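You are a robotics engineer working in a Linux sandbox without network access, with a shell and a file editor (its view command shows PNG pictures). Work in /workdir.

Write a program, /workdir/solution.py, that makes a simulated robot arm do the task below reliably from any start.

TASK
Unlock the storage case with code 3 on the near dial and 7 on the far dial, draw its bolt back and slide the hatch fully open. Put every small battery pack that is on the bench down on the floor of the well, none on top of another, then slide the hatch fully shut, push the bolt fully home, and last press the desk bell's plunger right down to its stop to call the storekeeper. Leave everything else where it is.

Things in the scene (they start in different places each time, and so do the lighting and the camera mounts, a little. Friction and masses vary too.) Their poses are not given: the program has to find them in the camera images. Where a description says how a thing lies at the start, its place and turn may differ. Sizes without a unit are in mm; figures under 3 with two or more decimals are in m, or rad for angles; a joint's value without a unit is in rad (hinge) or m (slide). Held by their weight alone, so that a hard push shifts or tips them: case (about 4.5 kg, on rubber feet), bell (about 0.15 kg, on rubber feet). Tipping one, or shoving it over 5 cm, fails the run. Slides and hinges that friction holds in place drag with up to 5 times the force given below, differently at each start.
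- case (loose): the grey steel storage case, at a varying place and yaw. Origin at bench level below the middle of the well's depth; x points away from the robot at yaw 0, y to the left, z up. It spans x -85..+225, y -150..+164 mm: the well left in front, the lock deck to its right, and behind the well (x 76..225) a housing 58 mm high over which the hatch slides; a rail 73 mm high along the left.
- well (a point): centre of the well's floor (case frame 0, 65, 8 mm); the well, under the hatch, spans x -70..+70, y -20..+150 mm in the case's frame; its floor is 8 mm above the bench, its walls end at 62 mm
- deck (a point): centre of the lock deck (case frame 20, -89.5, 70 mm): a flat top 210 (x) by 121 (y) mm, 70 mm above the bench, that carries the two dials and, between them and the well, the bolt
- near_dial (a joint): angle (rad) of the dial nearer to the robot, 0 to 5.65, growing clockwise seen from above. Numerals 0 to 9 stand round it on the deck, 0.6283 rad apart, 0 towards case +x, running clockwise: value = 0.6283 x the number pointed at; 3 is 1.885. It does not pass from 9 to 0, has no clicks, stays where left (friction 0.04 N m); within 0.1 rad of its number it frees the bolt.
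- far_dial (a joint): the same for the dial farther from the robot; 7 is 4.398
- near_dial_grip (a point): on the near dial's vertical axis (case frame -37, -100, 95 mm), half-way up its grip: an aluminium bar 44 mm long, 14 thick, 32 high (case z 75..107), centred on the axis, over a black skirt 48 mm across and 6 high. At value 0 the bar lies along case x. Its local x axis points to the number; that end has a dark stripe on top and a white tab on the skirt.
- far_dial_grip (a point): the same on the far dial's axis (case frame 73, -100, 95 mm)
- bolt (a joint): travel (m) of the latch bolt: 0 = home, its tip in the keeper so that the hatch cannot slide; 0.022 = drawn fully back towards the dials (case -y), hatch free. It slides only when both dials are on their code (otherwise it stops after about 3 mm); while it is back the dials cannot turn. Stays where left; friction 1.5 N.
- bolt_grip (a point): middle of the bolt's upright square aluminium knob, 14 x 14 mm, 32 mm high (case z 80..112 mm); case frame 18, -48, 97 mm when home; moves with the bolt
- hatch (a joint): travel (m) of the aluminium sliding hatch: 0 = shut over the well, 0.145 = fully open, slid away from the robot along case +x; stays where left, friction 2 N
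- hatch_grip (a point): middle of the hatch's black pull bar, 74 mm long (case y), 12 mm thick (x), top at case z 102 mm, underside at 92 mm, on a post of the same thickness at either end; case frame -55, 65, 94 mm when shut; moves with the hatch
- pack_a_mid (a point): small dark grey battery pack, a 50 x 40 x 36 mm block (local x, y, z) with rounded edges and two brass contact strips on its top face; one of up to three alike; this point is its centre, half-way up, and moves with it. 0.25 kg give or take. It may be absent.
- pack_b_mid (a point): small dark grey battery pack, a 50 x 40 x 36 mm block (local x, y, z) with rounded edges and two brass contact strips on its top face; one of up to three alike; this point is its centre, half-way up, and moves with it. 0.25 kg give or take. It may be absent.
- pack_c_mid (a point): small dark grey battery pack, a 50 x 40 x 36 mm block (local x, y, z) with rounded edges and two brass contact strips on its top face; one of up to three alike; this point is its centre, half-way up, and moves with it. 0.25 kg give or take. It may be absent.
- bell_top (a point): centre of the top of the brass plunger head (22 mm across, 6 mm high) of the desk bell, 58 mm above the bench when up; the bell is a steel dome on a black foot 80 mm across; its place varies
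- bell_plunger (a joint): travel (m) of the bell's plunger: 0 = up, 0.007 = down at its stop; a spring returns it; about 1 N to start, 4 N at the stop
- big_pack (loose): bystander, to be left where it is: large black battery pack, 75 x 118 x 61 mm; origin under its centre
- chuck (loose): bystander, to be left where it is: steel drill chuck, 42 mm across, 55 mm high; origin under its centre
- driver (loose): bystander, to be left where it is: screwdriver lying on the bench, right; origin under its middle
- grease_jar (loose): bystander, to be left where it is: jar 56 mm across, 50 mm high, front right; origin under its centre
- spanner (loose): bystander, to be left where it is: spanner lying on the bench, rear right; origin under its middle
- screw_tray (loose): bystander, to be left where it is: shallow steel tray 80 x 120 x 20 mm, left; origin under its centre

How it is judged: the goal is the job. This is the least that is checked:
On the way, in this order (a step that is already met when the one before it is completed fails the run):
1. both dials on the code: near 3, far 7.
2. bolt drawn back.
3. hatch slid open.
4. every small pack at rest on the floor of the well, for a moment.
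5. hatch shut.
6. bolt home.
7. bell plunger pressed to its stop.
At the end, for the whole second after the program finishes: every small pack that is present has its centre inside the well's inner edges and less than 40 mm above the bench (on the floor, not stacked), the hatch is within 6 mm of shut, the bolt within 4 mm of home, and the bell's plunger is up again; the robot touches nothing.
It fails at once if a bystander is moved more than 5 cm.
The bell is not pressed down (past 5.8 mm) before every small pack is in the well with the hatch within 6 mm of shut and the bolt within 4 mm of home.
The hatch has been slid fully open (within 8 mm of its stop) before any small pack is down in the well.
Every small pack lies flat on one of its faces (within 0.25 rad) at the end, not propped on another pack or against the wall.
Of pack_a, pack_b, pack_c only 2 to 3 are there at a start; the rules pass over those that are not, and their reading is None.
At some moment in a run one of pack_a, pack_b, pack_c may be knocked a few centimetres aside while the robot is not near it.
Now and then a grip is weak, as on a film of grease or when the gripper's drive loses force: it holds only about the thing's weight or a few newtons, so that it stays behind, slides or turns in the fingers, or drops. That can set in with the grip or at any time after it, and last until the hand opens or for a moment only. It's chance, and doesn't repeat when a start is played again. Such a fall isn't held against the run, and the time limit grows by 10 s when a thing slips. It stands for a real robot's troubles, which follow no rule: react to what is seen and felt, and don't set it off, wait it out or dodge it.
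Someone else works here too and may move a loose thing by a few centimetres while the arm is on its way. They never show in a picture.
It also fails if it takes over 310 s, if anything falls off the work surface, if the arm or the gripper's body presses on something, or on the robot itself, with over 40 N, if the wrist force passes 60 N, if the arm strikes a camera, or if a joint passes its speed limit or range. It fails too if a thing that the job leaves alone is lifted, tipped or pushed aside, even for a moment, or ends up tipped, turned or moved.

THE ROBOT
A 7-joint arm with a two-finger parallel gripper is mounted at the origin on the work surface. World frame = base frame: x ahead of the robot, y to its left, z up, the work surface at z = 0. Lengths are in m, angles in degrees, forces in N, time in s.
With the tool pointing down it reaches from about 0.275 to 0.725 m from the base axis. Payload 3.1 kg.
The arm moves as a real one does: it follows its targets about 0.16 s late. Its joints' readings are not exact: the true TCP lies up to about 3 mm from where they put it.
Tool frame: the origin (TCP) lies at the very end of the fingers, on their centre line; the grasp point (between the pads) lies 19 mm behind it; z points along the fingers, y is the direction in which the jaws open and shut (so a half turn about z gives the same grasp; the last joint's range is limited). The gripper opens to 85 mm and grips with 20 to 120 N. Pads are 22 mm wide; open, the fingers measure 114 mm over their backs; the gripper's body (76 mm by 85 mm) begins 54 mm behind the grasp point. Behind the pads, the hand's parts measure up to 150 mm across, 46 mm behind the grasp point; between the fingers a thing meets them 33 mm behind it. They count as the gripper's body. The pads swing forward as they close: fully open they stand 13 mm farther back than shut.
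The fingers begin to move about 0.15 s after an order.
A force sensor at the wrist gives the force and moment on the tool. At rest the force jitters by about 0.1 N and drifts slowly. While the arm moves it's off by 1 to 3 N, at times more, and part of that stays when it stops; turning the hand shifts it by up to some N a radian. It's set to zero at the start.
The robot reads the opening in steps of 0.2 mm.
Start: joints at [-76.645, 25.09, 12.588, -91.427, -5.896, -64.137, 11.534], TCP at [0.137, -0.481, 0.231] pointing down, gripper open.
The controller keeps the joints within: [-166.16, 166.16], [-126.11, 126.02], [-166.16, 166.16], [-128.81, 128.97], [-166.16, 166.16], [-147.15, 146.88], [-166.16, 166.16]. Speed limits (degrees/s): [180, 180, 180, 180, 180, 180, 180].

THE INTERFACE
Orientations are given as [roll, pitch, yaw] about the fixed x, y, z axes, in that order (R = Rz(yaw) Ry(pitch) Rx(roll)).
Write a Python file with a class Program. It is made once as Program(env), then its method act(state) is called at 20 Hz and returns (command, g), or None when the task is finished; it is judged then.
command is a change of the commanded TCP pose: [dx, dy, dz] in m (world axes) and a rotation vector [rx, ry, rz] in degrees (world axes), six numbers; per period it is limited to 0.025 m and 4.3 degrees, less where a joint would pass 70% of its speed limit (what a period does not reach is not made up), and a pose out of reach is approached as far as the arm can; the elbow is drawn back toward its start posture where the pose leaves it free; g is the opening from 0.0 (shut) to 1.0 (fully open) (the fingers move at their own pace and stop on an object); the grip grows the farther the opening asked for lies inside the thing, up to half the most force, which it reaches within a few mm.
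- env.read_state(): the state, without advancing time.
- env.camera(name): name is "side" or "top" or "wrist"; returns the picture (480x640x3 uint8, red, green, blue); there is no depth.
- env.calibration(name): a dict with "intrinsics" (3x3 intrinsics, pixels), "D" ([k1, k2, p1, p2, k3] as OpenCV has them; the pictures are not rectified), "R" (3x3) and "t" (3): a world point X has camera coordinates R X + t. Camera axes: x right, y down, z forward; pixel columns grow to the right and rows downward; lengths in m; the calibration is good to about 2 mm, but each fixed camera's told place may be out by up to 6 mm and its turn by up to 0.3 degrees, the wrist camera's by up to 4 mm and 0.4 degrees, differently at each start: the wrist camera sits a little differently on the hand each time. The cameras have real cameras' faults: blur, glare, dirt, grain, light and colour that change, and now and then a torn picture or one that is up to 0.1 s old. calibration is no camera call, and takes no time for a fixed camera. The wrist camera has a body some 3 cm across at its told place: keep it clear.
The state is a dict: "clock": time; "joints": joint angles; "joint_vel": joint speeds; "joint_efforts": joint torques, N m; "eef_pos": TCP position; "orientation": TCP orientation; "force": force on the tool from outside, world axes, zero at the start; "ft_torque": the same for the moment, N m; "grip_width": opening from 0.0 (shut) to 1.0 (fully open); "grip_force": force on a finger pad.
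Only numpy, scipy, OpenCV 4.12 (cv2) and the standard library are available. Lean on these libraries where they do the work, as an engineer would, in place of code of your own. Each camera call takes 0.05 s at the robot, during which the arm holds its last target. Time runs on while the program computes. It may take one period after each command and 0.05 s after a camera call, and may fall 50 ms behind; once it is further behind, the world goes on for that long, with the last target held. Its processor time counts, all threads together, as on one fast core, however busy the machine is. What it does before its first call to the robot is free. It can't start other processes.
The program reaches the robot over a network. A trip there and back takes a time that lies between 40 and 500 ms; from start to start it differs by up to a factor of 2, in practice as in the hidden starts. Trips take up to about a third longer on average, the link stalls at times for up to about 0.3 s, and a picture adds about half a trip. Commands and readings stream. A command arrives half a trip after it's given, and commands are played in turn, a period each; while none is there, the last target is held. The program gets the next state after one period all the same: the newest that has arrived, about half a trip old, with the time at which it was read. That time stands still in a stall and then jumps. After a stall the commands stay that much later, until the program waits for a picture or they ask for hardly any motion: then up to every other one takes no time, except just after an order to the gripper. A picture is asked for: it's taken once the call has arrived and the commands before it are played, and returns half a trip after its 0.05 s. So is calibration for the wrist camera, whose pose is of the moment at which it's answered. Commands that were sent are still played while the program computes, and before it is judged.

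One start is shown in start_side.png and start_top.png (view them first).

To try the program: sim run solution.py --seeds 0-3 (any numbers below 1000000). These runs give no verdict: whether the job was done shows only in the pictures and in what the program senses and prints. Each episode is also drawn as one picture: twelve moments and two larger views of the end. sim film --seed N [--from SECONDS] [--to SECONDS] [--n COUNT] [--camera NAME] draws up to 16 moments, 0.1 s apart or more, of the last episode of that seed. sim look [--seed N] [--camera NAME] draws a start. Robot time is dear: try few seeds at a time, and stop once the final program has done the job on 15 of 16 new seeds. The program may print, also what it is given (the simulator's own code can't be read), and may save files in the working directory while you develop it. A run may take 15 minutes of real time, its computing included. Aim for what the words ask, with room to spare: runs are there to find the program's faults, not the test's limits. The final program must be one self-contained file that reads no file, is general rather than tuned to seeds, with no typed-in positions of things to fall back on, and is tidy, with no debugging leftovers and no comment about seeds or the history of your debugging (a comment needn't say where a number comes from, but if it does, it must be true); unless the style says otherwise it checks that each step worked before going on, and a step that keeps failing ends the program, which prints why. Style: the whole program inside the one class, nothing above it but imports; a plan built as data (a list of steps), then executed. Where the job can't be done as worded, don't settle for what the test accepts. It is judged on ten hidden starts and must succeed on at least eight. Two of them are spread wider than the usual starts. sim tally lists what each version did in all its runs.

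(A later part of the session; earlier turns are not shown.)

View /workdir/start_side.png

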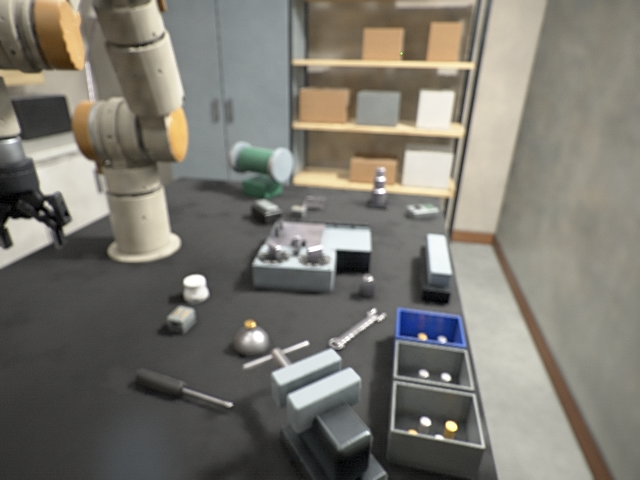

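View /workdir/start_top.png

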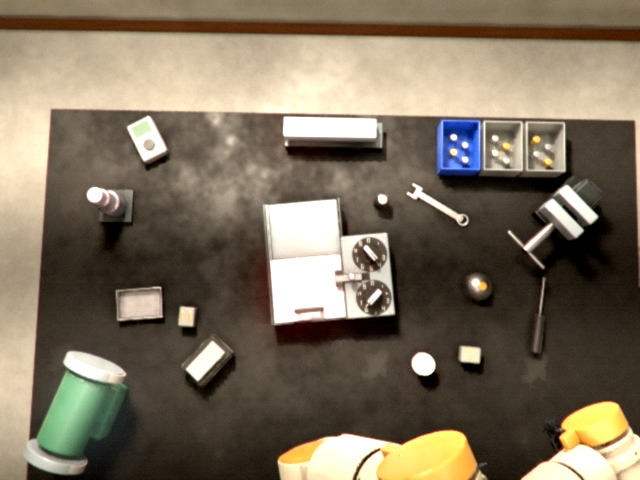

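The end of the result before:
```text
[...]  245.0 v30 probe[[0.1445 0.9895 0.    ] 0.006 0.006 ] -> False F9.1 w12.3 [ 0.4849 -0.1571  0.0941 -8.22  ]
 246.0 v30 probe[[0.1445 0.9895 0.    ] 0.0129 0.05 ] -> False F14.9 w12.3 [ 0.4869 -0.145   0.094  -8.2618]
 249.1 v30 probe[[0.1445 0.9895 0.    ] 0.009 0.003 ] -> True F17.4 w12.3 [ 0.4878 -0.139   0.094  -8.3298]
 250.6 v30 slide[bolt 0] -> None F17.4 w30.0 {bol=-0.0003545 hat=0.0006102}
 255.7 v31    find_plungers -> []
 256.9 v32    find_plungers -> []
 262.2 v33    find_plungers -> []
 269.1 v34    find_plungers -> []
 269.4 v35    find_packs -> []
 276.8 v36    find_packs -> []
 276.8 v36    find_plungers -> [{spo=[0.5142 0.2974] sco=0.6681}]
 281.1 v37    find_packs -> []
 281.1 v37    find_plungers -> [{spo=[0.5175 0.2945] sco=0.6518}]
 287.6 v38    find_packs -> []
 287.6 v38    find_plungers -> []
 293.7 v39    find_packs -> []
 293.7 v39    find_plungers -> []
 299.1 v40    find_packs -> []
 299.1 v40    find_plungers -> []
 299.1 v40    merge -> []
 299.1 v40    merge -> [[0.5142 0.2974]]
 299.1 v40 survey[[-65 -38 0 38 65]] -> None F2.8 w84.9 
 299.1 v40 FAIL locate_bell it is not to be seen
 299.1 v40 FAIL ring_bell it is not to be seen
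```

```bash
cd /workdir; cat > vw.py <<'E'
import pickle,sys,cv2,numpy as np
ims=[]
for a in sys.argv[1:]:
    s,ks=a.split(':');V=pickle.load(open(f'data/s{s}.pkl','rb'))['V']
    for k in ks.split(','):
        im=V[int(k)]['im'][...,::-1].copy();cv2.putText(im,f'{s}:{k}',(5,470),0,.7,(0,255,0),2);ims.append(im)
while len(ims)%3: ims.append(0*ims[0])
cv2.imwrite('m.png',np.vstack([np.hstack(ims[i:i+3]) for i in range(0,len(ims),3)]))
E
cat > tr.py <<'E'
import pickle,sys,numpy as np
np.set_printoptions(precision=1,suppress=True,linewidth=200,floatmode='fixed')
L=pickle.load(open(f'data/s{sys.argv[1]}.pkl','rb'))['L'];a,b,n=map(float,sys.argv[2:5])
for st,t,o,F in [l for l in L if a<l[0]['clock']<b][::int(n)]: print('%.2f'%st['clock'],t*[1e3,1e3,1e3,1],'e',(st['eef_pos']-t[:3])*1e3,(st['orientation']-[180,0,t[3]]+180)%360-180,'v%.1f'%abs(st['joint_vel']).max(),'F',F,'w%.1f g%.0f'%(st['grip_width']*85,st['grip_force']),'Mz%.2f'%st['ft_torque'][2],'q7 %.0f'%st['joints'][6])
E
python3 vw.py 0:15,16,17,22,27,28,31,32,33; python3 tr.py 0 30 36.7 3; echo; python3 tr.py 0 48 58.7 4; echo; python3 tr.py 0 85 93 3;echo; python3 tr.py 0 131.5 133.5 2; echo;python3 tr.py 0 195 197 2
```

View /workdir/m.png

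```text
30.01 [ 450.3 -217.1  150.0   38.7] e [ 14.1 -20.3   0.1] [-0.0  0.1 24.3] v64.2 F [ -6.4 -10.3  -0.5] w84.9 g0 Mz0.13 q7 -81
30.15 [ 443.8 -209.5  150.0   27.9] e [ 14.7 -20.5   0.1] [-0.1  0.1 25.1] v65.7 F [-7.9 -9.7  0.3] w84.9 g0 Mz0.09 q7 -71
30.15 [ 437.3 -202.0  150.0   17.1] e [ 21.2 -28.0   0.1] [-0.1  0.1 35.9] v65.7 F [-7.9 -9.7  0.3] w84.9 g0 Mz0.09 q7 -71
30.46 [ 430.8 -194.5  150.0    6.3] e [ 17.4 -22.9   0.3] [-0.1  0.1 29.9] v16.5 F [-8.0 -7.7  0.0] w84.9 g0 Mz0.09 q7 -56
30.61 [ 424.7 -187.4  150.0   -3.9] e [ 20.5 -26.5   0.1] [-0.1  0.0 33.7] v55.7 F [-7.8 -7.3 -0.2] w84.9 g0 Mz0.07 q7 -50
30.76 [ 422.2 -184.5  150.0   -8.0] e [ 16.6 -22.2   0.1] [-0.1  0.0 27.8] v65.2 F [-8.2 -5.4  0.1] w84.9 g0 Mz0.07 q7 -41
30.92 [ 422.1 -184.4  150.0   -8.2] e [ 10.1 -14.1   0.2] [-0.1  0.0 16.7] v66.6 F [-7.5 -4.8 -0.2] w84.9 g0 Mz0.08 q7 -30
31.06 [ 422.1 -184.4  150.0   -8.2] e [ 4.3 -7.2  0.2] [-0.1  0.0  7.2] v53.9 F [-7.6 -3.3 -0.1] w84.9 g0 Mz0.07 q7 -21
31.21 [ 422.1 -184.4  150.0   -8.2] e [ 0.9 -2.8  0.2] [-0.1  0.0  1.6] v20.4 F [-7.1 -2.7  0.1] w84.9 g0 Mz0.05 q7 -16
31.37 [ 422.1 -184.4  150.0   -8.2] e [-0.0 -0.7  0.5] [ 0.0 -0.1  0.0] v6.0 F [-7.2 -2.8  0.0] w84.9 g0 Mz0.06 q7 -14
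31.52 [ 422.1 -184.4  150.0   -8.2] e [0.8 1.3 0.1] [ 0.0 -0.0  0.2] v5.1 F [-6.8 -2.7  0.0] w84.9 g0 Mz0.05 q7 -13
31.66 [ 422.1 -184.4  150.0   -8.2] e [0.3 0.5 0.1] [ 0.0 -0.0  0.1] v5.1 F [-6.9 -2.7 -0.2] w84.9 g0 Mz0.06 q7 -13
31.81 [ 422.1 -184.4  150.0   -8.2] e [0.1 0.2 0.1] [ 0.0 -0.0  0.0] v4.8 F [-6.9 -2.5  0.3] w84.9 g0 Mz0.05 q7 -12
31.96 [ 422.1 -184.4  150.0   -8.2] e [0.0 0.0 0.0] [ 0.0 -0.0 -0.0] v4.6 F [-6.8 -2.7 -0.0] w84.9 g0 Mz0.05 q7 -12
32.12 [ 422.1 -184.4  150.0   -8.2] e [-0.0 -0.0  0.0] [-0.0 -0.0 -0.0] v4.3 F [-6.9 -2.5  0.0] w84.9 g0 Mz0.04 q7 -12
32.26 [ 422.1 -184.4  150.0   -8.2] e [-0.0 -0.0  0.0] [-0.0 -0.0 -0.0] v4.1 F [-6.8 -2.6  0.1] w84.9 g0 Mz0.04 q7 -11
32.42 [ 422.1 -184.4  150.0   -8.2] e [-0.0 -0.0  0.0] [-0.0 -0.0 -0.0] v4.0 F [-6.9 -2.7 -0.0] w84.9 g0 Mz0.06 q7 -11
32.56 [ 422.1 -184.4  150.0   -8.2] e [-0.0 -0.0  0.0] [-0.0 -0.0 -0.0] v3.7 F [-6.7 -2.6  0.1] w84.9 g0 Mz0.04 q7 -10
32.71 [ 422.1 -184.4  150.0   -8.2] e [-0.0 -0.0  0.0] [-0.0 -0.0 -0.0] v3.6 F [-6.8 -2.5 -0.2] w84.9 g0 Mz0.05 q7 -10
32.86 [ 422.1 -184.4  150.0   -8.2] e [-0.0 -0.0  0.0] [-0.0 -0.0 -0.0] v3.5 F [-6.8 -2.5  0.1] w84.9 g0 Mz0.05 q7 -10
33.01 [ 422.1 -184.4  150.0   -8.2] e [-0.0 -0.0  0.0] [-0.0 -0.0 -0.0] v3.2 F [-7.0 -2.7  0.0] w84.9 g0 Mz0.04 q7 -9
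33.16 [ 422.1 -184.4  150.0   -8.2] e [-0.0 -0.0  0.0] [-0.0 -0.0 -0.0] v3.0 F [-6.6 -2.6 -0.0] w84.9 g0 Mz0.05 q7 -9
33.31 [ 422.1 -184.4  150.0   -8.2] e [-0.0 -0.0  0.0] [-0.0 -0.0 -0.0] v2.9 F [-6.7 -2.6 -0.0] w84.9 g0 Mz0.06 q7 -9
33.46 [ 422.1 -184.4  150.0   -8.2] e [-0.0 -0.0  0.0] [-0.0 -0.0 -0.0] v2.8 F [-6.8 -2.5  0.1] w84.9 g0 Mz0.07 q7 -9
33.61 [ 422.1 -184.4  150.0   -8.2] e [ 0.0 -0.0  0.0] [-0.0 -0.0  0.0] v2.6 F [-6.8 -2.8  0.2] w84.9 g0 Mz0.06 q7 -8
33.77 [ 422.1 -184.4  150.0   -8.2] e [ 0.0  0.0 -0.0] [-0.0 -0.0  0.0] v2.5 F [-6.7 -2.7  0.1] w84.9 g0 Mz0.04 q7 -8
33.91 [ 422.1 -184.4  150.0   -8.2] e [ 0.0  0.0 -0.0] [0.0 0.0 0.0] v2.4 F [-6.6 -2.8  0.0] w84.9 g0 Mz0.05 q7 -8
34.05 [ 422.1 -184.4  150.0   -8.2] e [ 0.0  0.0 -0.0] [-0.0 -0.0  0.0] v2.2 F [-6.9 -2.7  0.1] w84.9 g0 Mz0.05 q7 -8
34.21 [ 422.1 -184.4  150.0   -8.2] e [0.0 0.0 0.0] [-0.0 -0.0  0.0] v2.1 F [-6.8 -2.7  0.2] w84.9 g0 Mz0.04 q7 -8
34.37 [ 422.1 -184.4  150.0   -8.2] e [ 0.0  0.0 -0.0] [ 0.0 -0.0  0.0] v2.0 F [-6.7 -2.8  0.3] w84.9 g0 Mz0.06 q7 -7
34.51 [ 422.1 -184.4  150.0   -8.2] e [ 0.0  0.0 -0.0] [0.0 0.0 0.0] v1.9 F [-6.8 -2.9  0.1] w84.9 g0 Mz0.04 q7 -7
34.66 [ 422.1 -184.4  150.0   -8.2] e [ 0.0  0.0 -0.0] [ 0.0 -0.0  0.0] v1.8 F [-6.9 -2.8  0.1] w84.9 g0 Mz0.06 q7 -7
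34.81 [ 422.1 -184.4  150.0   -8.2] e [ 0.0  0.0 -0.0] [ 0.0 -0.0  0.0] v1.7 F [-6.6 -2.7 -0.0] w84.9 g0 Mz0.04 q7 -7
34.97 [ 422.1 -184.4  150.0   -8.2] e [ 0.0  0.0 -0.0] [-0.0 -0.0  0.0] v1.6 F [-6.7 -2.7  0.0] w84.9 g0 Mz0.04 q7 -7
35.11 [ 422.1 -184.4  150.0   -8.2] e [ 0.0  0.0 -0.0] [0.0 0.0 0.0] v1.5 F [-6.6 -2.6 -0.1] w84.9 g0 Mz0.05 q7 -7
35.26 [ 422.2 -184.4  150.0   -8.2] e [ 0.0  0.0 -0.0] [ 0.0 -0.0  0.0] v1.4 F [-6.8 -2.8  0.1] w84.9 g0 Mz0.05 q7 -7
35.41 [ 422.1 -184.4  150.0   -8.2] e [-0.0  0.0 -0.0] [0.0 0.0 0.0] v1.4 F [-6.9 -2.6  0.3] w84.9 g0 Mz0.04 q7 -6
35.57 [ 422.1 -184.4  150.0   -8.2] e [ 0.0  0.0 -0.0] [0.0 0.0 0.0] v1.3 F [-6.9 -2.7  0.1] w84.9 g0 Mz0.04 q7 -6
35.72 [ 422.1 -184.4  150.0   -8.2] e [ 0.0  0.0 -0.0] [0.0 0.0 0.0] v1.2 F [-6.9 -2.8 -0.0] w84.9 g0 Mz0.03 q7 -6
35.86 [ 422.1 -184.4  150.0   -8.2] e [-0.0  0.0 -0.0] [0.0 0.0 0.0] v1.1 F [-6.8 -2.8  0.0] w84.9 g0 Mz0.05 q7 -6
36.01 [ 422.1 -184.4  150.0   -8.2] e [-0.0  0.0 -0.0] [0.0 0.0 0.0] v1.1 F [-6.8 -2.6  0.1] w84.9 g0 Mz0.05 q7 -6
36.16 [ 422.1 -184.4  150.0   -8.2] e [-0.0  0.0 -0.0] [ 0.0  0.0 -0.0] v1.0 F [-6.8 -2.7  0.1] w84.9 g0 Mz0.05 q7 -6

48.02 [ 425.5 -181.2   85.4  -66.8] e [ 0.1  0.1 12.5] [ 0.0  0.0 -0.0] v5.8 F [0.3 0.2 0.5] w38.0 g0 Mz-0.00 q7 57
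48.23 [ 425.5 -181.2   85.0  -66.8] e [0.0 0.1 5.3] [-0.0  0.0  0.0] v5.2 F [-0.1 -0.4 -0.1] w38.0 g0 Mz0.01 q7 57
48.42 [ 425.5 -181.2   85.0  -66.8] e [-0.2  0.1  0.4] [-0.0  0.0  0.0] v1.3 F [-0.1  0.2 -0.0] w38.0 g0 Mz-0.00 q7 57
48.62 [ 425.5 -181.2   85.0  -66.8] e [-0.2 -0.3  0.1] [-0.0 -0.0 -0.0] v0.6 F [ 0.1 -0.3  0.2] w38.0 g0 Mz-0.01 q7 57
48.83 [ 425.5 -181.2   85.0  -66.8] e [-0.7 -0.5 -0.1] [-0.1 -0.1  0.1] v0.6 F [ 0.0  0.1 -0.0] w38.0 g0 Mz-0.01 q7 57
49.02 [ 425.5 -181.2   85.0  -66.8] e [-1.2  0.1 -0.4] [-0.1  0.0  0.0] v0.8 F [ 0.2  0.2 -0.0] w37.5 g0 Mz0.01 q7 57
49.23 [ 425.5 -181.2   85.0  -66.8] e [-0.2  0.9 -0.3] [-0.0  0.0  0.1] v2.1 F [1.2 0.9 2.8] w12.7 g61 Mz0.01 q7 56
49.42 [ 425.5 -181.2   85.0  -66.8] e [-0.2  0.8 -0.3] [0.0 0.0 0.1] v0.4 F [0.0 4.8 1.2] w12.7 g61 Mz0.08 q7 56
49.62 [ 425.5 -181.1   85.0  -63.5] e [-0.1  0.6 -0.3] [ 0.0  0.1 -3.2] v0.4 F [-0.2  5.8  1.8] w12.7 g61 Mz0.09 q7 56
49.83 [ 425.5 -181.0   85.0  -53.2] e [-0.1  0.6 -0.3] [  0.0   0.1 -13.4] v3.6 F [-0.3  5.8  2.1] w12.7 g61 Mz-0.04 q7 56
50.02 [ 425.4 -180.9   85.0  -42.3] e [-0.1  0.5 -0.6] [ -0.1   0.1 -20.3] v32.6 F [-8.6  4.7 22.9] w12.7 g64 Mz-0.21 q7 53
50.23 [ 425.3 -180.9   85.0  -31.4] e [-0.4  0.2 -0.7] [ -0.2   0.2 -21.4] v43.7 F [-7.5  1.9 26.8] w12.7 g65 Mz-0.19 q7 45
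50.42 [ 425.2 -180.9   85.0  -20.5] e [-0.6 -0.1 -0.7] [ -0.2   0.2 -21.5] v45.4 F [-8.1  0.5 26.1] w12.7 g65 Mz-0.19 q7 36
50.62 [ 425.0 -180.9   85.0   -9.7] e [-0.8 -0.5 -0.7] [ -0.2   0.3 -21.5] v46.1 F [-8.2 -0.7 25.4] w12.7 g64 Mz-0.16 q7 27
50.73 [ 424.9 -180.9   85.0    1.2] e [-0.8 -0.7 -0.7] [ -0.2   0.3 -26.5] v46.5 F [-7.8 -1.6 25.1] w12.7 g64 Mz-0.16 q7 22
51.02 [ 424.8 -181.0   85.0   12.1] e [-0.9 -1.2 -0.7] [ -0.1   0.3 -23.4] v27.4 F [-7.2 -4.6 22.2] w12.7 g64 Mz-0.14 q7 9
51.23 [ 424.7 -181.0   85.0   23.0] e [-0.8 -1.4 -0.7] [ -0.1   0.3 -25.5] v45.5 F [-6.7 -5.9 21.5] w12.7 g64 Mz-0.13 q7 2
51.42 [ 424.6 -181.2   85.0   33.8] e [-0.7 -1.7 -0.7] [ -0.1   0.3 -25.7] v48.1 F [-6.2 -7.8 19.4] w12.7 g64 Mz-0.12 q7 -8
51.62 [ 424.5 -181.3   85.0   44.7] e [-0.5 -2.0 -0.6] [ -0.1   0.3 -25.7] v48.7 F [-5.1 -9.9 17.4] w12.7 g63 Mz-0.11 q7 -17
51.83 [ 424.4 -181.5   85.0   55.6] e [-0.2 -2.3 -0.6] [ -0.0   0.3 -25.7] v49.2 F [ -3.8 -11.8  15.0] w12.7 g63 Mz-0.11 q7 -27
52.02 [ 424.3 -181.7   85.0   63.2] e [ 0.1 -2.4 -0.6] [ -0.0   0.2 -22.9] v49.5 F [ -2.9 -13.5  13.3] w12.7 g63 Mz-0.11 q7 -37
52.23 [ 424.3 -181.9   85.0   63.7] e [ 0.5 -2.5 -0.6] [ -0.0   0.2 -12.1] v49.6 F [ -1.9 -13.5  11.1] w12.7 g62 Mz-0.09 q7 -47
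52.42 [ 424.3 -182.1   85.0   63.7] e [ 0.8 -2.5 -0.6] [-0.0  0.1 -3.2] v28.8 F [ -0.6 -14.6  10.4] w12.7 g62 Mz-0.08 q7 -56
52.62 [ 424.3 -182.2   85.0   63.7] e [ 0.8 -2.6 -0.5] [-0.2  0.1 -0.4] v8.2 F [ 5.6 -9.0  3.1] w12.7 g61 Mz-0.07 q7 -59
52.83 [ 424.3 -182.2   85.0   63.7] e [ 0.7 -2.4 -0.0] [-0.2  0.1 -0.2] v6.9 F [  8.2 -10.1 -21.2] w12.7 g58 Mz-0.10 q7 -60
53.02 [ 424.3 -182.2   85.0   63.7] e [-0.0 -2.1 -0.1] [-0.1  0.1 -0.2] v7.2 F [-0.4 -0.7 -0.2] w16.3 g0 Mz0.11 q7 -61
53.23 [ 424.3 -182.2   85.0   63.7] e [ 0.2 -0.6  0.2] [-0.1  0.0 -0.0] v6.0 F [ 0.2 -0.3  0.2] w36.1 g0 Mz0.11 q7 -62
53.42 [ 424.3 -182.2   86.5   63.7] e [ 0.3 -0.1 -1.5] [-0.1 -0.0 -0.0] v5.7 F [-0.0  0.1 -0.2] w36.1 g0 Mz0.12 q7 -63
53.62 [ 424.3 -182.2  107.5   63.7] e [  0.3  -0.0 -22.5] [-0.1 -0.0  0.0] v5.3 F [ 0.1 -0.2 -0.1] w36.1 g0 Mz0.12 q7 -64
53.83 [ 424.3 -182.2  128.5   63.7] e [  0.5   0.1 -43.1] [-0.1 -0.1  0.0] v4.9 F [-0.0 -0.5 -0.4] w36.1 g0 Mz0.12 q7 -65
54.02 [ 424.3 -182.2  130.0   63.7] e [ -2.4   1.2 -33.8] [ 0.5 -0.0 -0.0] v18.6 F [-0.4  0.0 -0.6] w36.1 g0 Mz0.12 q7 -66
54.23 [ 424.3 -182.2  130.0   63.7] e [ 0.0 -0.3 -7.3] [-0.0  0.0 -0.0] v11.8 F [ 0.0 -0.2  0.7] w36.1 g0 Mz0.11 q7 -68
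54.42 [ 424.3 -182.2  130.0   63.7] e [-0.1  0.2 -1.0] [ 0.0 -0.0 -0.0] v4.7 F [-0.1  0.1 -0.3] w36.1 g0 Mz0.11 q7 -69
54.62 [ 424.3 -182.2  130.0   63.7] e [ 0.2 -0.2  0.7] [-0.1  0.0 -0.0] v4.0 F [-0.2 -0.4  0.0] w36.1 g0 Mz0.10 q7 -69
54.83 [ 424.3 -182.2  130.0   63.7] e [ 0.9 -0.4  1.8] [-0.2  0.0  0.0] v3.6 F [ 0.0 -0.3  0.3] w36.1 g0 Mz0.12 q7 -70
55.02 [ 424.3 -182.2  130.0   63.7] e [ 0.2 -0.0  0.5] [-0.1  0.0  0.0] v3.4 F [-0.5 -0.2 -0.1] w36.1 g0 Mz0.11 q7 -70
55.23 [ 424.3 -182.2  130.0   63.7] e [0.1 0.0 0.1] [-0.0 -0.0  0.0] v3.1 F [-0.2  0.0 -0.3] w36.1 g0 Mz0.12 q7 -70
55.43 [ 424.3 -182.2  130.0   63.7] e [0.0 0.0 0.0] [-0.0 -0.0  0.0] v2.9 F [-0.3 -0.2 -0.4] w36.1 g0 Mz0.10 q7 -71
55.62 [ 424.3 -182.2  130.0   63.7] e [ 0.0  0.0 -0.0] [-0.0 -0.0  0.0] v2.7 F [-0.1 -0.3 -0.1] w36.1 g0 Mz0.11 q7 -71
55.83 [ 424.3 -182.2  130.0   63.7] e [ 0.0  0.0 -0.0] [ 0.0 -0.0  0.0] v2.5 F [ 0.0 -0.2 -0.3] w36.1 g0 Mz0.12 q7 -71
56.02 [ 424.3 -182.2  130.0   63.8] e [-0.0  0.0 -0.0] [ 0.0 -0.0  0.0] v2.4 F [-0.1 -0.3 -0.3] w36.1 g0 Mz0.10 q7 -72
56.23 [ 424.3 -182.2  130.0   63.7] e [ 0.0  0.0 -0.0] [-0.0 -0.0  0.0] v2.2 F [-0.1 -0.3 -0.2] w36.1 g0 Mz0.11 q7 -72
56.42 [ 424.3 -182.2  130.0   63.7] e [ 0.0  0.0 -0.0] [0.0 0.0 0.0] v2.0 F [ 0.0 -0.1 -0.2] w36.1 g0 Mz0.12 q7 -72
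56.63 [ 424.3 -182.2  130.0   63.7] e [-0.0 -0.0 -0.0] [0.0 0.0 0.0] v1.9 F [-0.1 -0.2 -0.2] w36.1 g0 Mz0.11 q7 -72
56.83 [ 424.3 -182.2  130.0   63.7] e [-0.0 -0.0  0.0] [0.0 0.0 0.0] v1.8 F [-0.1 -0.3  0.1] w36.1 g0 Mz0.10 q7 -73
57.02 [ 424.3 -182.2  130.0   63.7] e [-0.0  0.0  0.0] [0.0 0.0 0.0] v1.6 F [-0.2  0.1 -0.2] w36.1 g0 Mz0.11 q7 -73
57.23 [ 424.3 -182.2  130.0   63.7] e [-0.0 -0.0  0.0] [ 0.0  0.0 -0.0] v1.5 F [ 0.1 -0.1 -0.1] w36.1 g0 Mz0.12 q7 -73
57.42 [ 424.3 -182.2  130.0   63.7] e [-0.0 -0.0  0.0] [-0.0  0.0  0.0] v1.5 F [-0.3 -0.2 -0.2] w36.1 g0 Mz0.11 q7 -73
57.62 [ 424.3 -182.2  130.0   63.7] e [-0.0 -0.0  0.0] [ 0.0  0.0 -0.0] v1.3 F [-0.1 -0.3 -0.3] w36.1 g0 Mz0.14 q7 -73
57.83 [ 424.3 -182.2  130.0   63.7] e [-0.0 -0.0  0.0] [-0.0  0.0  0.0] v1.2 F [-0.3 -0.1 -0.0] w36.1 g0 Mz0.11 q7 -74
58.02 [ 424.3 -182.2  130.0   63.7] e [-0.0 -0.0 -0.0] [ 0.0  0.0 -0.0] v1.1 F [-0.2 -0.2  0.0] w36.1 g0 Mz0.11 q7 -74
58.23 [ 424.3 -182.2  130.0   63.7] e [-0.0 -0.0  0.0] [-0.0  0.0 -0.0] v1.1 F [-0.2 -0.1 -0.0] w36.1 g0 Mz0.12 q7 -74
58.42 [ 424.3 -182.2  130.0   63.7] e [-0.0 -0.0  0.0] [-0.0  0.0 -0.0] v1.0 F [-0.1  0.0 -0.2] w36.1 g0 Mz0.11 q7 -74
58.63 [ 424.3 -182.2  130.0   63.7] e [-0.0 -0.0  0.0] [ 0.0  0.0 -0.0] v0.9 F [-0.3 -0.2 -0.2] w36.1 g0 Mz0.13 q7 -74

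85.04 [ 488.1 -139.4   94.0   -8.3] e [-0.3  0.1  1.9] [0.0 0.1 0.0] v3.0 F [ 0.1 -0.2 -0.1] w36.1 g0 Mz0.03 q7 6
85.18 [ 488.1 -139.4   94.0   -8.3] e [-0.3  0.0  0.2] [-0.0  0.0  0.0] v0.6 F [-0.2  0.2 -0.1] w36.1 g0 Mz0.06 q7 6
85.33 [ 488.1 -139.4   94.0   -8.3] e [-0.2 -0.2  0.2] [-0.0  0.0 -0.0] v0.4 F [-0.1  0.2 -0.2] w36.1 g0 Mz0.05 q7 6
85.48 [ 488.1 -139.4   94.0   -8.3] e [-0.4 -0.3  0.1] [-0.1  0.0 -0.0] v0.2 F [-0.2 -0.0  0.1] w36.1 g0 Mz0.05 q7 6
85.63 [ 488.1 -139.4   94.0   -8.3] e [-0.6 -0.4 -0.1] [-0.1  0.1 -0.0] v1.2 F [-0.1 -0.2  0.2] w36.1 g0 Mz0.03 q7 6
85.79 [ 488.1 -139.4   94.0   -8.3] e [-0.8 -0.5 -0.1] [-0.1  0.1  0.1] v0.3 F [-0.0  0.0 -0.1] w27.6 g0 Mz0.06 q7 6
85.93 [ 488.1 -139.4   94.0   -8.3] e [-0.9 -0.1 -0.0] [-0.1  0.1  0.0] v0.6 F [-0.1  0.2  4.0] w12.3 g61 Mz0.04 q7 6
86.08 [ 488.1 -139.4   94.0   -8.3] e [-0.9 -0.1 -0.1] [-0.1  0.1  0.0] v0.4 F [-0.1  1.0  5.0] w12.3 g61 Mz0.03 q7 6
86.23 [ 488.0 -139.6   94.0   -8.3] e [-0.9  0.1 -0.0] [-0.0  0.1  0.0] v0.3 F [0.4 0.1 3.9] w12.3 g61 Mz0.03 q7 6
86.39 [ 487.9 -140.3   94.0   -8.3] e [-0.7  0.8 -0.1] [-0.0  0.1  0.0] v0.2 F [-1.6  1.1  8.1] w12.3 g61 Mz0.04 q7 6
86.54 [ 487.8 -141.2   94.0   -8.3] e [-0.6  1.7 -0.1] [-0.0  0.1  0.0] v0.4 F [-1.5  1.5  8.5] w12.3 g61 Mz0.04 q7 6
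86.68 [ 487.7 -142.1   94.0   -8.3] e [-0.4  2.5 -0.1] [-0.0  0.1  0.0] v0.6 F [-2.0  2.2  9.3] w12.3 g61 Mz0.03 q7 6
86.83 [ 487.5 -143.0   94.0   -8.3] e [-0.3  3.4 -0.1] [0.0 0.1 0.1] v0.7 F [-3.0  2.9 10.6] w12.3 g61 Mz-0.00 q7 6
86.98 [ 487.4 -143.9   94.0   -8.3] e [-0.1  4.3 -0.1] [0.0 0.1 0.2] v0.7 F [-3.9  3.9 11.7] w12.3 g62 Mz-0.01 q7 6
87.13 [ 487.3 -144.7   94.0   -8.3] e [ 0.0  5.1 -0.2] [0.0 0.1 0.3] v0.7 F [-4.7  4.7 13.1] w12.3 g62 Mz-0.03 q7 5
87.28 [ 487.2 -145.3   94.0   -8.3] e [ 0.1  5.7 -0.2] [0.0 0.1 0.3] v0.7 F [-5.5  5.4 14.0] w12.3 g62 Mz-0.06 q7 5
87.43 [ 487.2 -145.4   94.0   -8.3] e [ 0.2  5.7 -0.2] [0.1 0.1 0.4] v0.7 F [-6.7  6.4 15.2] w12.3 g62 Mz-0.06 q7 5
87.58 [ 487.2 -145.4   94.0   -8.3] e [ 0.1  5.0 -0.2] [0.1 0.1 0.4] v0.4 F [-6.6  6.4 15.6] w12.3 g62 Mz-0.05 q7 5
87.73 [ 487.2 -145.4   94.0   -8.3] e [ 0.0  4.8 -0.2] [0.1 0.1 0.4] v0.2 F [-6.8  6.6 16.0] w12.3 g62 Mz-0.07 q7 5
87.89 [ 487.0 -146.6   94.0   -8.3] e [ 0.2  5.9 -0.2] [0.1 0.1 0.4] v0.1 F [-6.6  6.3 15.8] w12.3 g62 Mz-0.05 q7 5
88.03 [ 486.3 -151.8   94.0   -8.3] e [ 1.0 11.0 -0.2] [0.1 0.1 0.4] v0.2 F [-6.9  6.4 15.8] w12.3 g62 Mz-0.05 q7 5
88.18 [ 485.5 -157.0   94.0   -8.3] e [ 1.7 15.8 -0.2] [0.1 0.1 0.4] v1.9 F [-7.0  7.2 16.5] w12.3 g62 Mz-0.07 q7 5
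88.33 [ 485.3 -158.2   94.0   -8.3] e [ 1.2 12.8 -0.2] [0.1 0.1 0.4] v4.5 F [-8.7  7.2 18.0] w12.3 g62 Mz-0.06 q7 5
88.49 [ 485.3 -158.2   94.0   -8.3] e [ 0.3  6.8 -0.2] [0.1 0.1 0.3] v3.3 F [-7.8  6.6 17.4] w12.3 g62 Mz-0.02 q7 4
88.64 [ 485.3 -158.2   94.0   -8.3] e [-0.0  4.6 -0.2] [0.1 0.1 0.3] v0.6 F [-8.1  6.5 17.3] w12.3 g62 Mz-0.02 q7 4
88.78 [ 485.3 -158.2   94.0   -8.3] e [-0.0  4.5 -0.2] [0.1 0.1 0.3] v0.1 F [-8.0  6.6 17.4] w12.3 g62 Mz-0.04 q7 4
88.94 [ 485.3 -158.5   94.0   -8.3] e [ 0.0  4.8 -0.2] [0.1 0.1 0.3] v0.1 F [-8.3  6.8 17.6] w12.3 g62 Mz-0.05 q7 4
89.08 [ 485.2 -159.0   94.0   -8.3] e [ 0.1  5.2 -0.2] [0.1 0.1 0.3] v0.1 F [-8.3  6.9 17.7] w12.3 g62 Mz-0.05 q7 4
89.24 [ 485.1 -159.4   94.0   -8.3] e [ 0.2  5.6 -0.2] [0.1 0.1 0.4] v0.3 F [-8.6  6.7 18.1] w12.3 g62 Mz-0.05 q7 4
89.38 [ 485.1 -159.8   94.0   -8.3] e [ 0.2  5.9 -0.2] [0.1 0.1 0.4] v0.5 F [-8.7  6.9 18.1] w12.3 g62 Mz-0.06 q7 4
89.53 [ 485.0 -160.3   94.0   -8.3] e [ 0.2  5.8 -0.2] [0.1 0.1 0.4] v0.4 F [-8.8  7.0 18.2] w12.3 g62 Mz-0.06 q7 3
89.68 [ 485.0 -160.7   94.0   -8.3] e [ 0.2  5.8 -0.2] [0.1 0.1 0.4] v0.4 F [-8.7  6.9 18.2] w12.3 g62 Mz-0.07 q7 3
89.83 [ 484.9 -161.2   94.0   -8.3] e [ 0.2  5.8 -0.2] [0.1 0.1 0.4] v0.4 F [-8.6  7.0 18.1] w12.3 g62 Mz-0.06 q7 3
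89.98 [ 484.8 -161.6   94.0   -8.3] e [ 0.2  5.8 -0.2] [0.1 0.1 0.4] v0.3 F [-8.8  6.8 18.3] w12.3 g62 Mz-0.06 q7 3
90.12 [ 484.8 -162.1   94.0   -8.3] e [ 0.2  5.9 -0.2] [0.1 0.1 0.4] v0.4 F [-8.8  7.0 18.5] w12.3 g62 Mz-0.07 q7 3
90.28 [ 484.7 -162.5   94.0   -8.3] e [ 0.2  5.9 -0.2] [0.1 0.1 0.4] v0.4 F [-8.9  7.0 18.5] w12.3 g62 Mz-0.05 q7 3
90.43 [ 484.6 -163.0   94.0   -8.3] e [ 0.1  5.6 -0.2] [0.0 0.1 0.4] v0.4 F [-8.8  6.9 17.9] w12.3 g62 Mz-0.05 q7 3
90.58 [ 484.6 -163.4   94.0   -8.3] e [ 0.2  5.6 -0.2] [0.0 0.1 0.4] v0.3 F [-9.2  6.9 18.1] w12.3 g62 Mz-0.04 q7 3
90.74 [ 484.5 -163.9   94.0   -8.3] e [ 0.1  5.6 -0.2] [0.0 0.1 0.4] v0.4 F [-9.3  7.0 18.2] w12.3 g62 Mz-0.05 q7 3
90.88 [ 484.4 -164.3   94.0   -8.3] e [ 0.1  5.7 -0.2] [0.0 0.1 0.4] v0.4 F [-8.7  6.8 17.7] w12.3 g62 Mz-0.05 q7 3
91.03 [ 484.4 -164.7   94.0   -8.3] e [ 0.1  5.7 -0.2] [0.0 0.1 0.4] v0.4 F [-8.8  6.7 18.1] w12.3 g62 Mz-0.05 q7 3
91.19 [ 484.3 -165.2   94.0   -8.3] e [ 0.1  5.6 -0.2] [0.0 0.1 0.4] v0.3 F [-9.5  7.0 18.6] w12.3 g62 Mz-0.05 q7 3
91.33 [ 484.2 -165.6   94.0   -8.3] e [ 0.1  5.7 -0.2] [0.0 0.1 0.4] v0.3 F [-8.7  7.1 18.0] w12.3 g62 Mz-0.05 q7 3
91.48 [ 484.2 -166.1   94.0   -8.3] e [ 0.1  5.6 -0.2] [0.0 0.1 0.4] v0.3 F [-8.9  7.0 18.3] w12.3 g62 Mz-0.05 q7 3
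91.63 [ 484.1 -166.5   94.0   -8.3] e [ 0.1  5.6 -0.2] [0.0 0.1 0.4] v0.3 F [-9.4  6.8 18.6] w12.3 g62 Mz-0.05 q7 3
91.78 [ 484.0 -166.9   94.0   -8.3] e [ 0.2  5.8 -0.2] [0.1 0.1 0.4] v0.3 F [-8.7  7.9 18.7] w12.3 g63 Mz-0.06 q7 3
91.93 [ 484.0 -167.1   94.0   -8.3] e [ 0.2  5.9 -0.3] [0.1 0.1 0.4] v0.3 F [-9.3  9.9 19.5] w12.3 g63 Mz-0.04 q7 3
92.08 [ 484.0 -167.1   94.0   -8.3] e [ 0.2  5.8 -0.3] [0.1 0.1 0.4] v0.3 F [-9.0 10.9 20.4] w12.3 g63 Mz-0.03 q7 3
92.13 [ 484.0 -167.1   94.0   -8.3] e [ 0.2  5.8 -0.3] [0.1 0.1 0.4] v0.2 F [-9.2 11.4 20.9] w12.3 g63 Mz-0.04 q7 3
92.38 [ 484.0 -167.1   94.0   -8.3] e [ 0.2  5.8 -0.3] [0.1 0.1 0.4] v0.1 F [-8.6 12.1 20.2] w12.3 g63 Mz-0.03 q7 3
92.53 [ 484.0 -167.1   94.0   -8.3] e [ 0.2  5.8 -0.3] [0.1 0.1 0.4] v0.0 F [-8.6 12.1 20.4] w12.3 g63 Mz-0.03 q7 3
92.68 [ 484.0 -167.1   94.0   -8.3] e [ 0.2  5.8 -0.3] [0.1 0.1 0.4] v0.1 F [-8.5 12.0 20.5] w12.3 g63 Mz-0.05 q7 3
92.83 [ 484.0 -167.1   94.0   -8.3] e [ 0.6  4.2 -0.8] [0.1 0.0 0.4] v0.9 F [-1.5 -0.6 -0.1] w25.5 g0 Mz0.06 q7 3
92.98 [ 484.0 -167.1   94.0   -8.3] e [ 0.9  2.5 -0.6] [ 0.1 -0.1  0.2] v1.6 F [-0.0 -0.2  0.3] w30.0 g0 Mz0.05 q7 3

131.54 [ 571.1 -410.6   22.6 -103.0] e [ 0.4  0.3 12.9] [0.0 0.0 0.0] v3.5 F [-0.2  0.1 -0.0] w63.9 g0 Mz0.02 q7 83
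131.64 [ 571.1 -410.6   18.8 -103.0] e [ 0.2  0.2 12.9] [0.0 0.0 0.0] v3.6 F [0.0 0.4 0.1] w63.9 g0 Mz0.01 q7 83
131.74 [ 571.1 -410.6   15.3 -103.0] e [ 0.0 -0.0 12.5] [ 0.0  0.0 -0.0] v3.5 F [ 0.3  0.0 -0.0] w63.9 g0 Mz0.01 q7 83
131.84 [ 571.1 -410.6   13.4 -103.0] e [-1.0  0.5 10.7] [-0.1  0.1  0.1] v3.0 F [-5.5  5.4  5.1] w63.9 g0 Mz0.24 q7 83
131.94 [ 571.1 -410.6   13.0 -103.0] e [-1.3  1.0  6.7] [-0.2  0.1  0.1] v3.2 F [-4.7  5.3  2.5] w63.9 g0 Mz0.22 q7 83
132.05 [ 571.1 -410.6   13.0 -103.0] e [-1.7  1.1  2.7] [-0.3  0.1  0.1] v2.7 F [-5.6  5.9  2.9] w63.9 g0 Mz0.23 q7 83
132.15 [ 571.1 -410.6   13.0 -103.0] e [-1.9  1.2  0.1] [-0.3  0.2  0.0] v1.4 F [-5.6  6.1  2.4] w63.9 g0 Mz0.22 q7 83
132.24 [ 571.1 -410.6   13.0 -103.0] e [-1.9  1.3 -0.9] [-0.3  0.2  0.0] v0.4 F [-5.3  5.9  1.7] w63.9 g0 Mz0.23 q7 83
132.35 [ 571.1 -410.6   13.0 -103.0] e [-1.9  1.3 -1.0] [-0.3  0.2  0.1] v0.0 F [-6.1  6.7  2.5] w63.9 g0 Mz0.24 q7 83
132.44 [ 571.1 -410.6   13.0 -103.0] e [-2.0  1.2 -1.0] [-0.3  0.1  0.1] v0.1 F [-6.3  6.8  2.9] w63.9 g0 Mz0.24 q7 83
132.55 [ 571.1 -410.6   13.0 -103.0] e [-2.0  1.2 -1.0] [-0.3  0.1  0.1] v0.1 F [-0.0  0.0  0.1] w63.9 g0 Mz0.24 q7 83
132.64 [ 571.1 -410.6   13.0 -103.0] e [-2.0  1.2 -1.0] [-0.3  0.1  0.1] v0.1 F [ 0.1 -0.0 -0.0] w63.9 g0 Mz0.23 q7 83
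132.74 [ 571.1 -410.6   13.0 -103.0] e [-2.0  1.2 -1.0] [-0.3  0.1  0.1] v0.1 F [0.3 0.1 0.2] w63.9 g0 Mz0.25 q7 83
132.84 [ 571.1 -410.6   13.0 -103.0] e [-0.7 -0.1 -0.7] [-0.1  0.0 -0.1] v1.9 F [ 7.3 -7.1 -3.0] w57.1 g0 Mz-0.01 q7 83
132.95 [ 571.1 -410.6   13.0 -103.0] e [-0.2 -0.6  0.0] [ 0.0 -0.0 -0.0] v1.6 F [ 5.2 -5.6 -3.3] w48.6 g64 Mz-0.01 q7 83
133.04 [ 571.1 -410.6   13.0 -103.0] e [-0.2 -0.6 -0.0] [ 0.0 -0.0 -0.0] v0.6 F [ 6.4 -4.2  6.4] w48.6 g66 Mz0.01 q7 83
133.14 [ 571.1 -410.6   13.0 -103.0] e [-0.2 -0.6 -0.0] [ 0.0 -0.0 -0.0] v0.2 F [ 5.8 -4.7  5.7] w48.6 g66 Mz0.02 q7 83
133.24 [ 571.1 -410.6   14.1 -103.0] e [-0.2 -0.6 -1.1] [ 0.0 -0.0 -0.0] v0.1 F [ 5.6 -5.0  5.4] w48.6 g66 Mz0.00 q7 83
133.34 [ 571.1 -410.6   19.7 -103.0] e [-0.2 -0.6 -6.7] [ 0.0 -0.0 -0.0] v0.1 F [ 5.9 -4.9  5.5] w48.6 g66 Mz-0.01 q7 83
133.44 [ 571.1 -410.6   29.9 -103.0] e [ -0.2  -0.6 -16.9] [ 0.0 -0.0 -0.0] v0.1 F [ 5.9 -4.7  5.6] w48.6 g66 Mz0.01 q7 83

195.04 [515.4 479.2  13.0  25.0] e [-0.2 -0.1 -0.0] [-0.0  0.0  0.0] v0.4 F [ 0.1 -0.1 -0.2] w63.9 g0 Mz0.09 q7 34
195.14 [515.4 479.2  13.0  25.0] e [-0.1 -0.1  0.0] [-0.0  0.0  0.0] v0.3 F [ 0.3 -0.0  0.0] w63.9 g0 Mz0.10 q7 34
195.24 [515.4 479.2  13.0  25.0] e [-0.0 -0.2  0.0] [-0.0 -0.0  0.0] v0.3 F [0.2 0.2 0.1] w63.9 g0 Mz0.08 q7 34
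195.34 [515.4 479.2  13.0  25.0] e [ 0.1 -0.3  0.1] [-0.1 -0.0  0.0] v0.3 F [ 0.1 -0.3 -0.2] w63.9 g0 Mz0.08 q7 34
195.44 [515.4 479.2  13.0  25.0] e [ 0.1 -0.4  0.0] [-0.1 -0.0  0.0] v0.2 F [-0.1 -0.0 -0.0] w63.9 g0 Mz0.10 q7 34
195.54 [515.4 479.2  13.0  25.0] e [ 0.1 -0.6 -0.1] [-0.1 -0.0  0.0] v0.5 F [-0.1  0.2  0.2] w63.9 g0 Mz0.11 q7 34
195.64 [515.4 479.2  13.0  25.0] e [-0.1 -0.8 -0.6] [-0.1  0.0  0.0] v0.2 F [-0.0 -0.2 -0.4] w57.1 g0 Mz0.08 q7 34
195.82 [515.4 479.2  13.0  25.0] e [ 0.0 -0.2 -0.2] [-0.1 -0.0  0.1] v0.5 F [0.1 1.1 7.9] w48.6 g65 Mz0.08 q7 34
195.93 [515.4 479.2  13.2  25.0] e [ 0.0 -0.2 -0.4] [-0.1 -0.0  0.1] v0.2 F [0.8 1.4 4.4] w48.6 g65 Mz0.10 q7 34
196.03 [515.4 479.2  16.2  25.0] e [ 0.0 -0.2 -3.4] [-0.1 -0.0  0.1] v0.7 F [0.3 1.0 3.5] w48.6 g65 Mz0.10 q7 34
196.13 [515.4 479.2  24.5  25.0] e [  0.0  -0.2 -11.6] [-0.0 -0.0  0.0] v0.4 F [0.2 0.7 1.9] w48.6 g65 Mz0.13 q7 34
196.22 [515.4 479.2  35.5  25.0] e [  0.0  -0.2 -22.7] [-0.0 -0.0  0.0] v0.4 F [0.6 0.1 0.9] w48.6 g65 Mz0.12 q7 34
196.32 [515.4 479.2  46.8  25.0] e [  0.0  -0.2 -33.9] [ 0.0  0.0 -0.0] v1.1 F [ 1.4 -0.9 -0.2] w48.6 g64 Mz0.12 q7 34
196.43 [515.4 479.2  58.0  25.0] e [ -2.7  -2.0 -43.2] [-0.1  0.5 -0.0] v9.5 F [-0.9 -0.5 -4.8] w48.6 g64 Mz0.09 q7 34
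196.53 [515.4 479.2  69.2  25.0] e [ -0.9  -2.3 -42.1] [-0.2  0.3 -0.0] v11.4 F [ 0.4 -0.5 -2.2] w48.6 g64 Mz0.08 q7 34
196.62 [515.4 479.2  80.5  25.0] e [  0.6  -0.4 -38.6] [-0.1 -0.1 -0.0] v10.8 F [ 0.6 -0.7 -1.5] w48.6 g64 Mz0.07 q7 34
196.72 [515.4 479.2  91.5  25.0] e [ -0.6   1.2 -37.7] [-0.0 -0.1  0.1] v11.5 F [ 0.2  0.4 -2.5] w48.6 g64 Mz0.08 q7 34
196.83 [515.4 479.2  99.8  25.0] e [ -1.1   1.3 -33.9] [-0.0 -0.0  0.2] v11.7 F [ 0.3 -0.1 -2.8] w48.6 g64 Mz0.09 q7 34
196.93 [515.4 479.2 102.8  25.0] e [ -1.8   2.0 -26.6] [-0.0 -0.0  0.2] v12.0 F [-0.1 -0.2 -3.3] w48.6 g64 Mz0.09 q7 34
```

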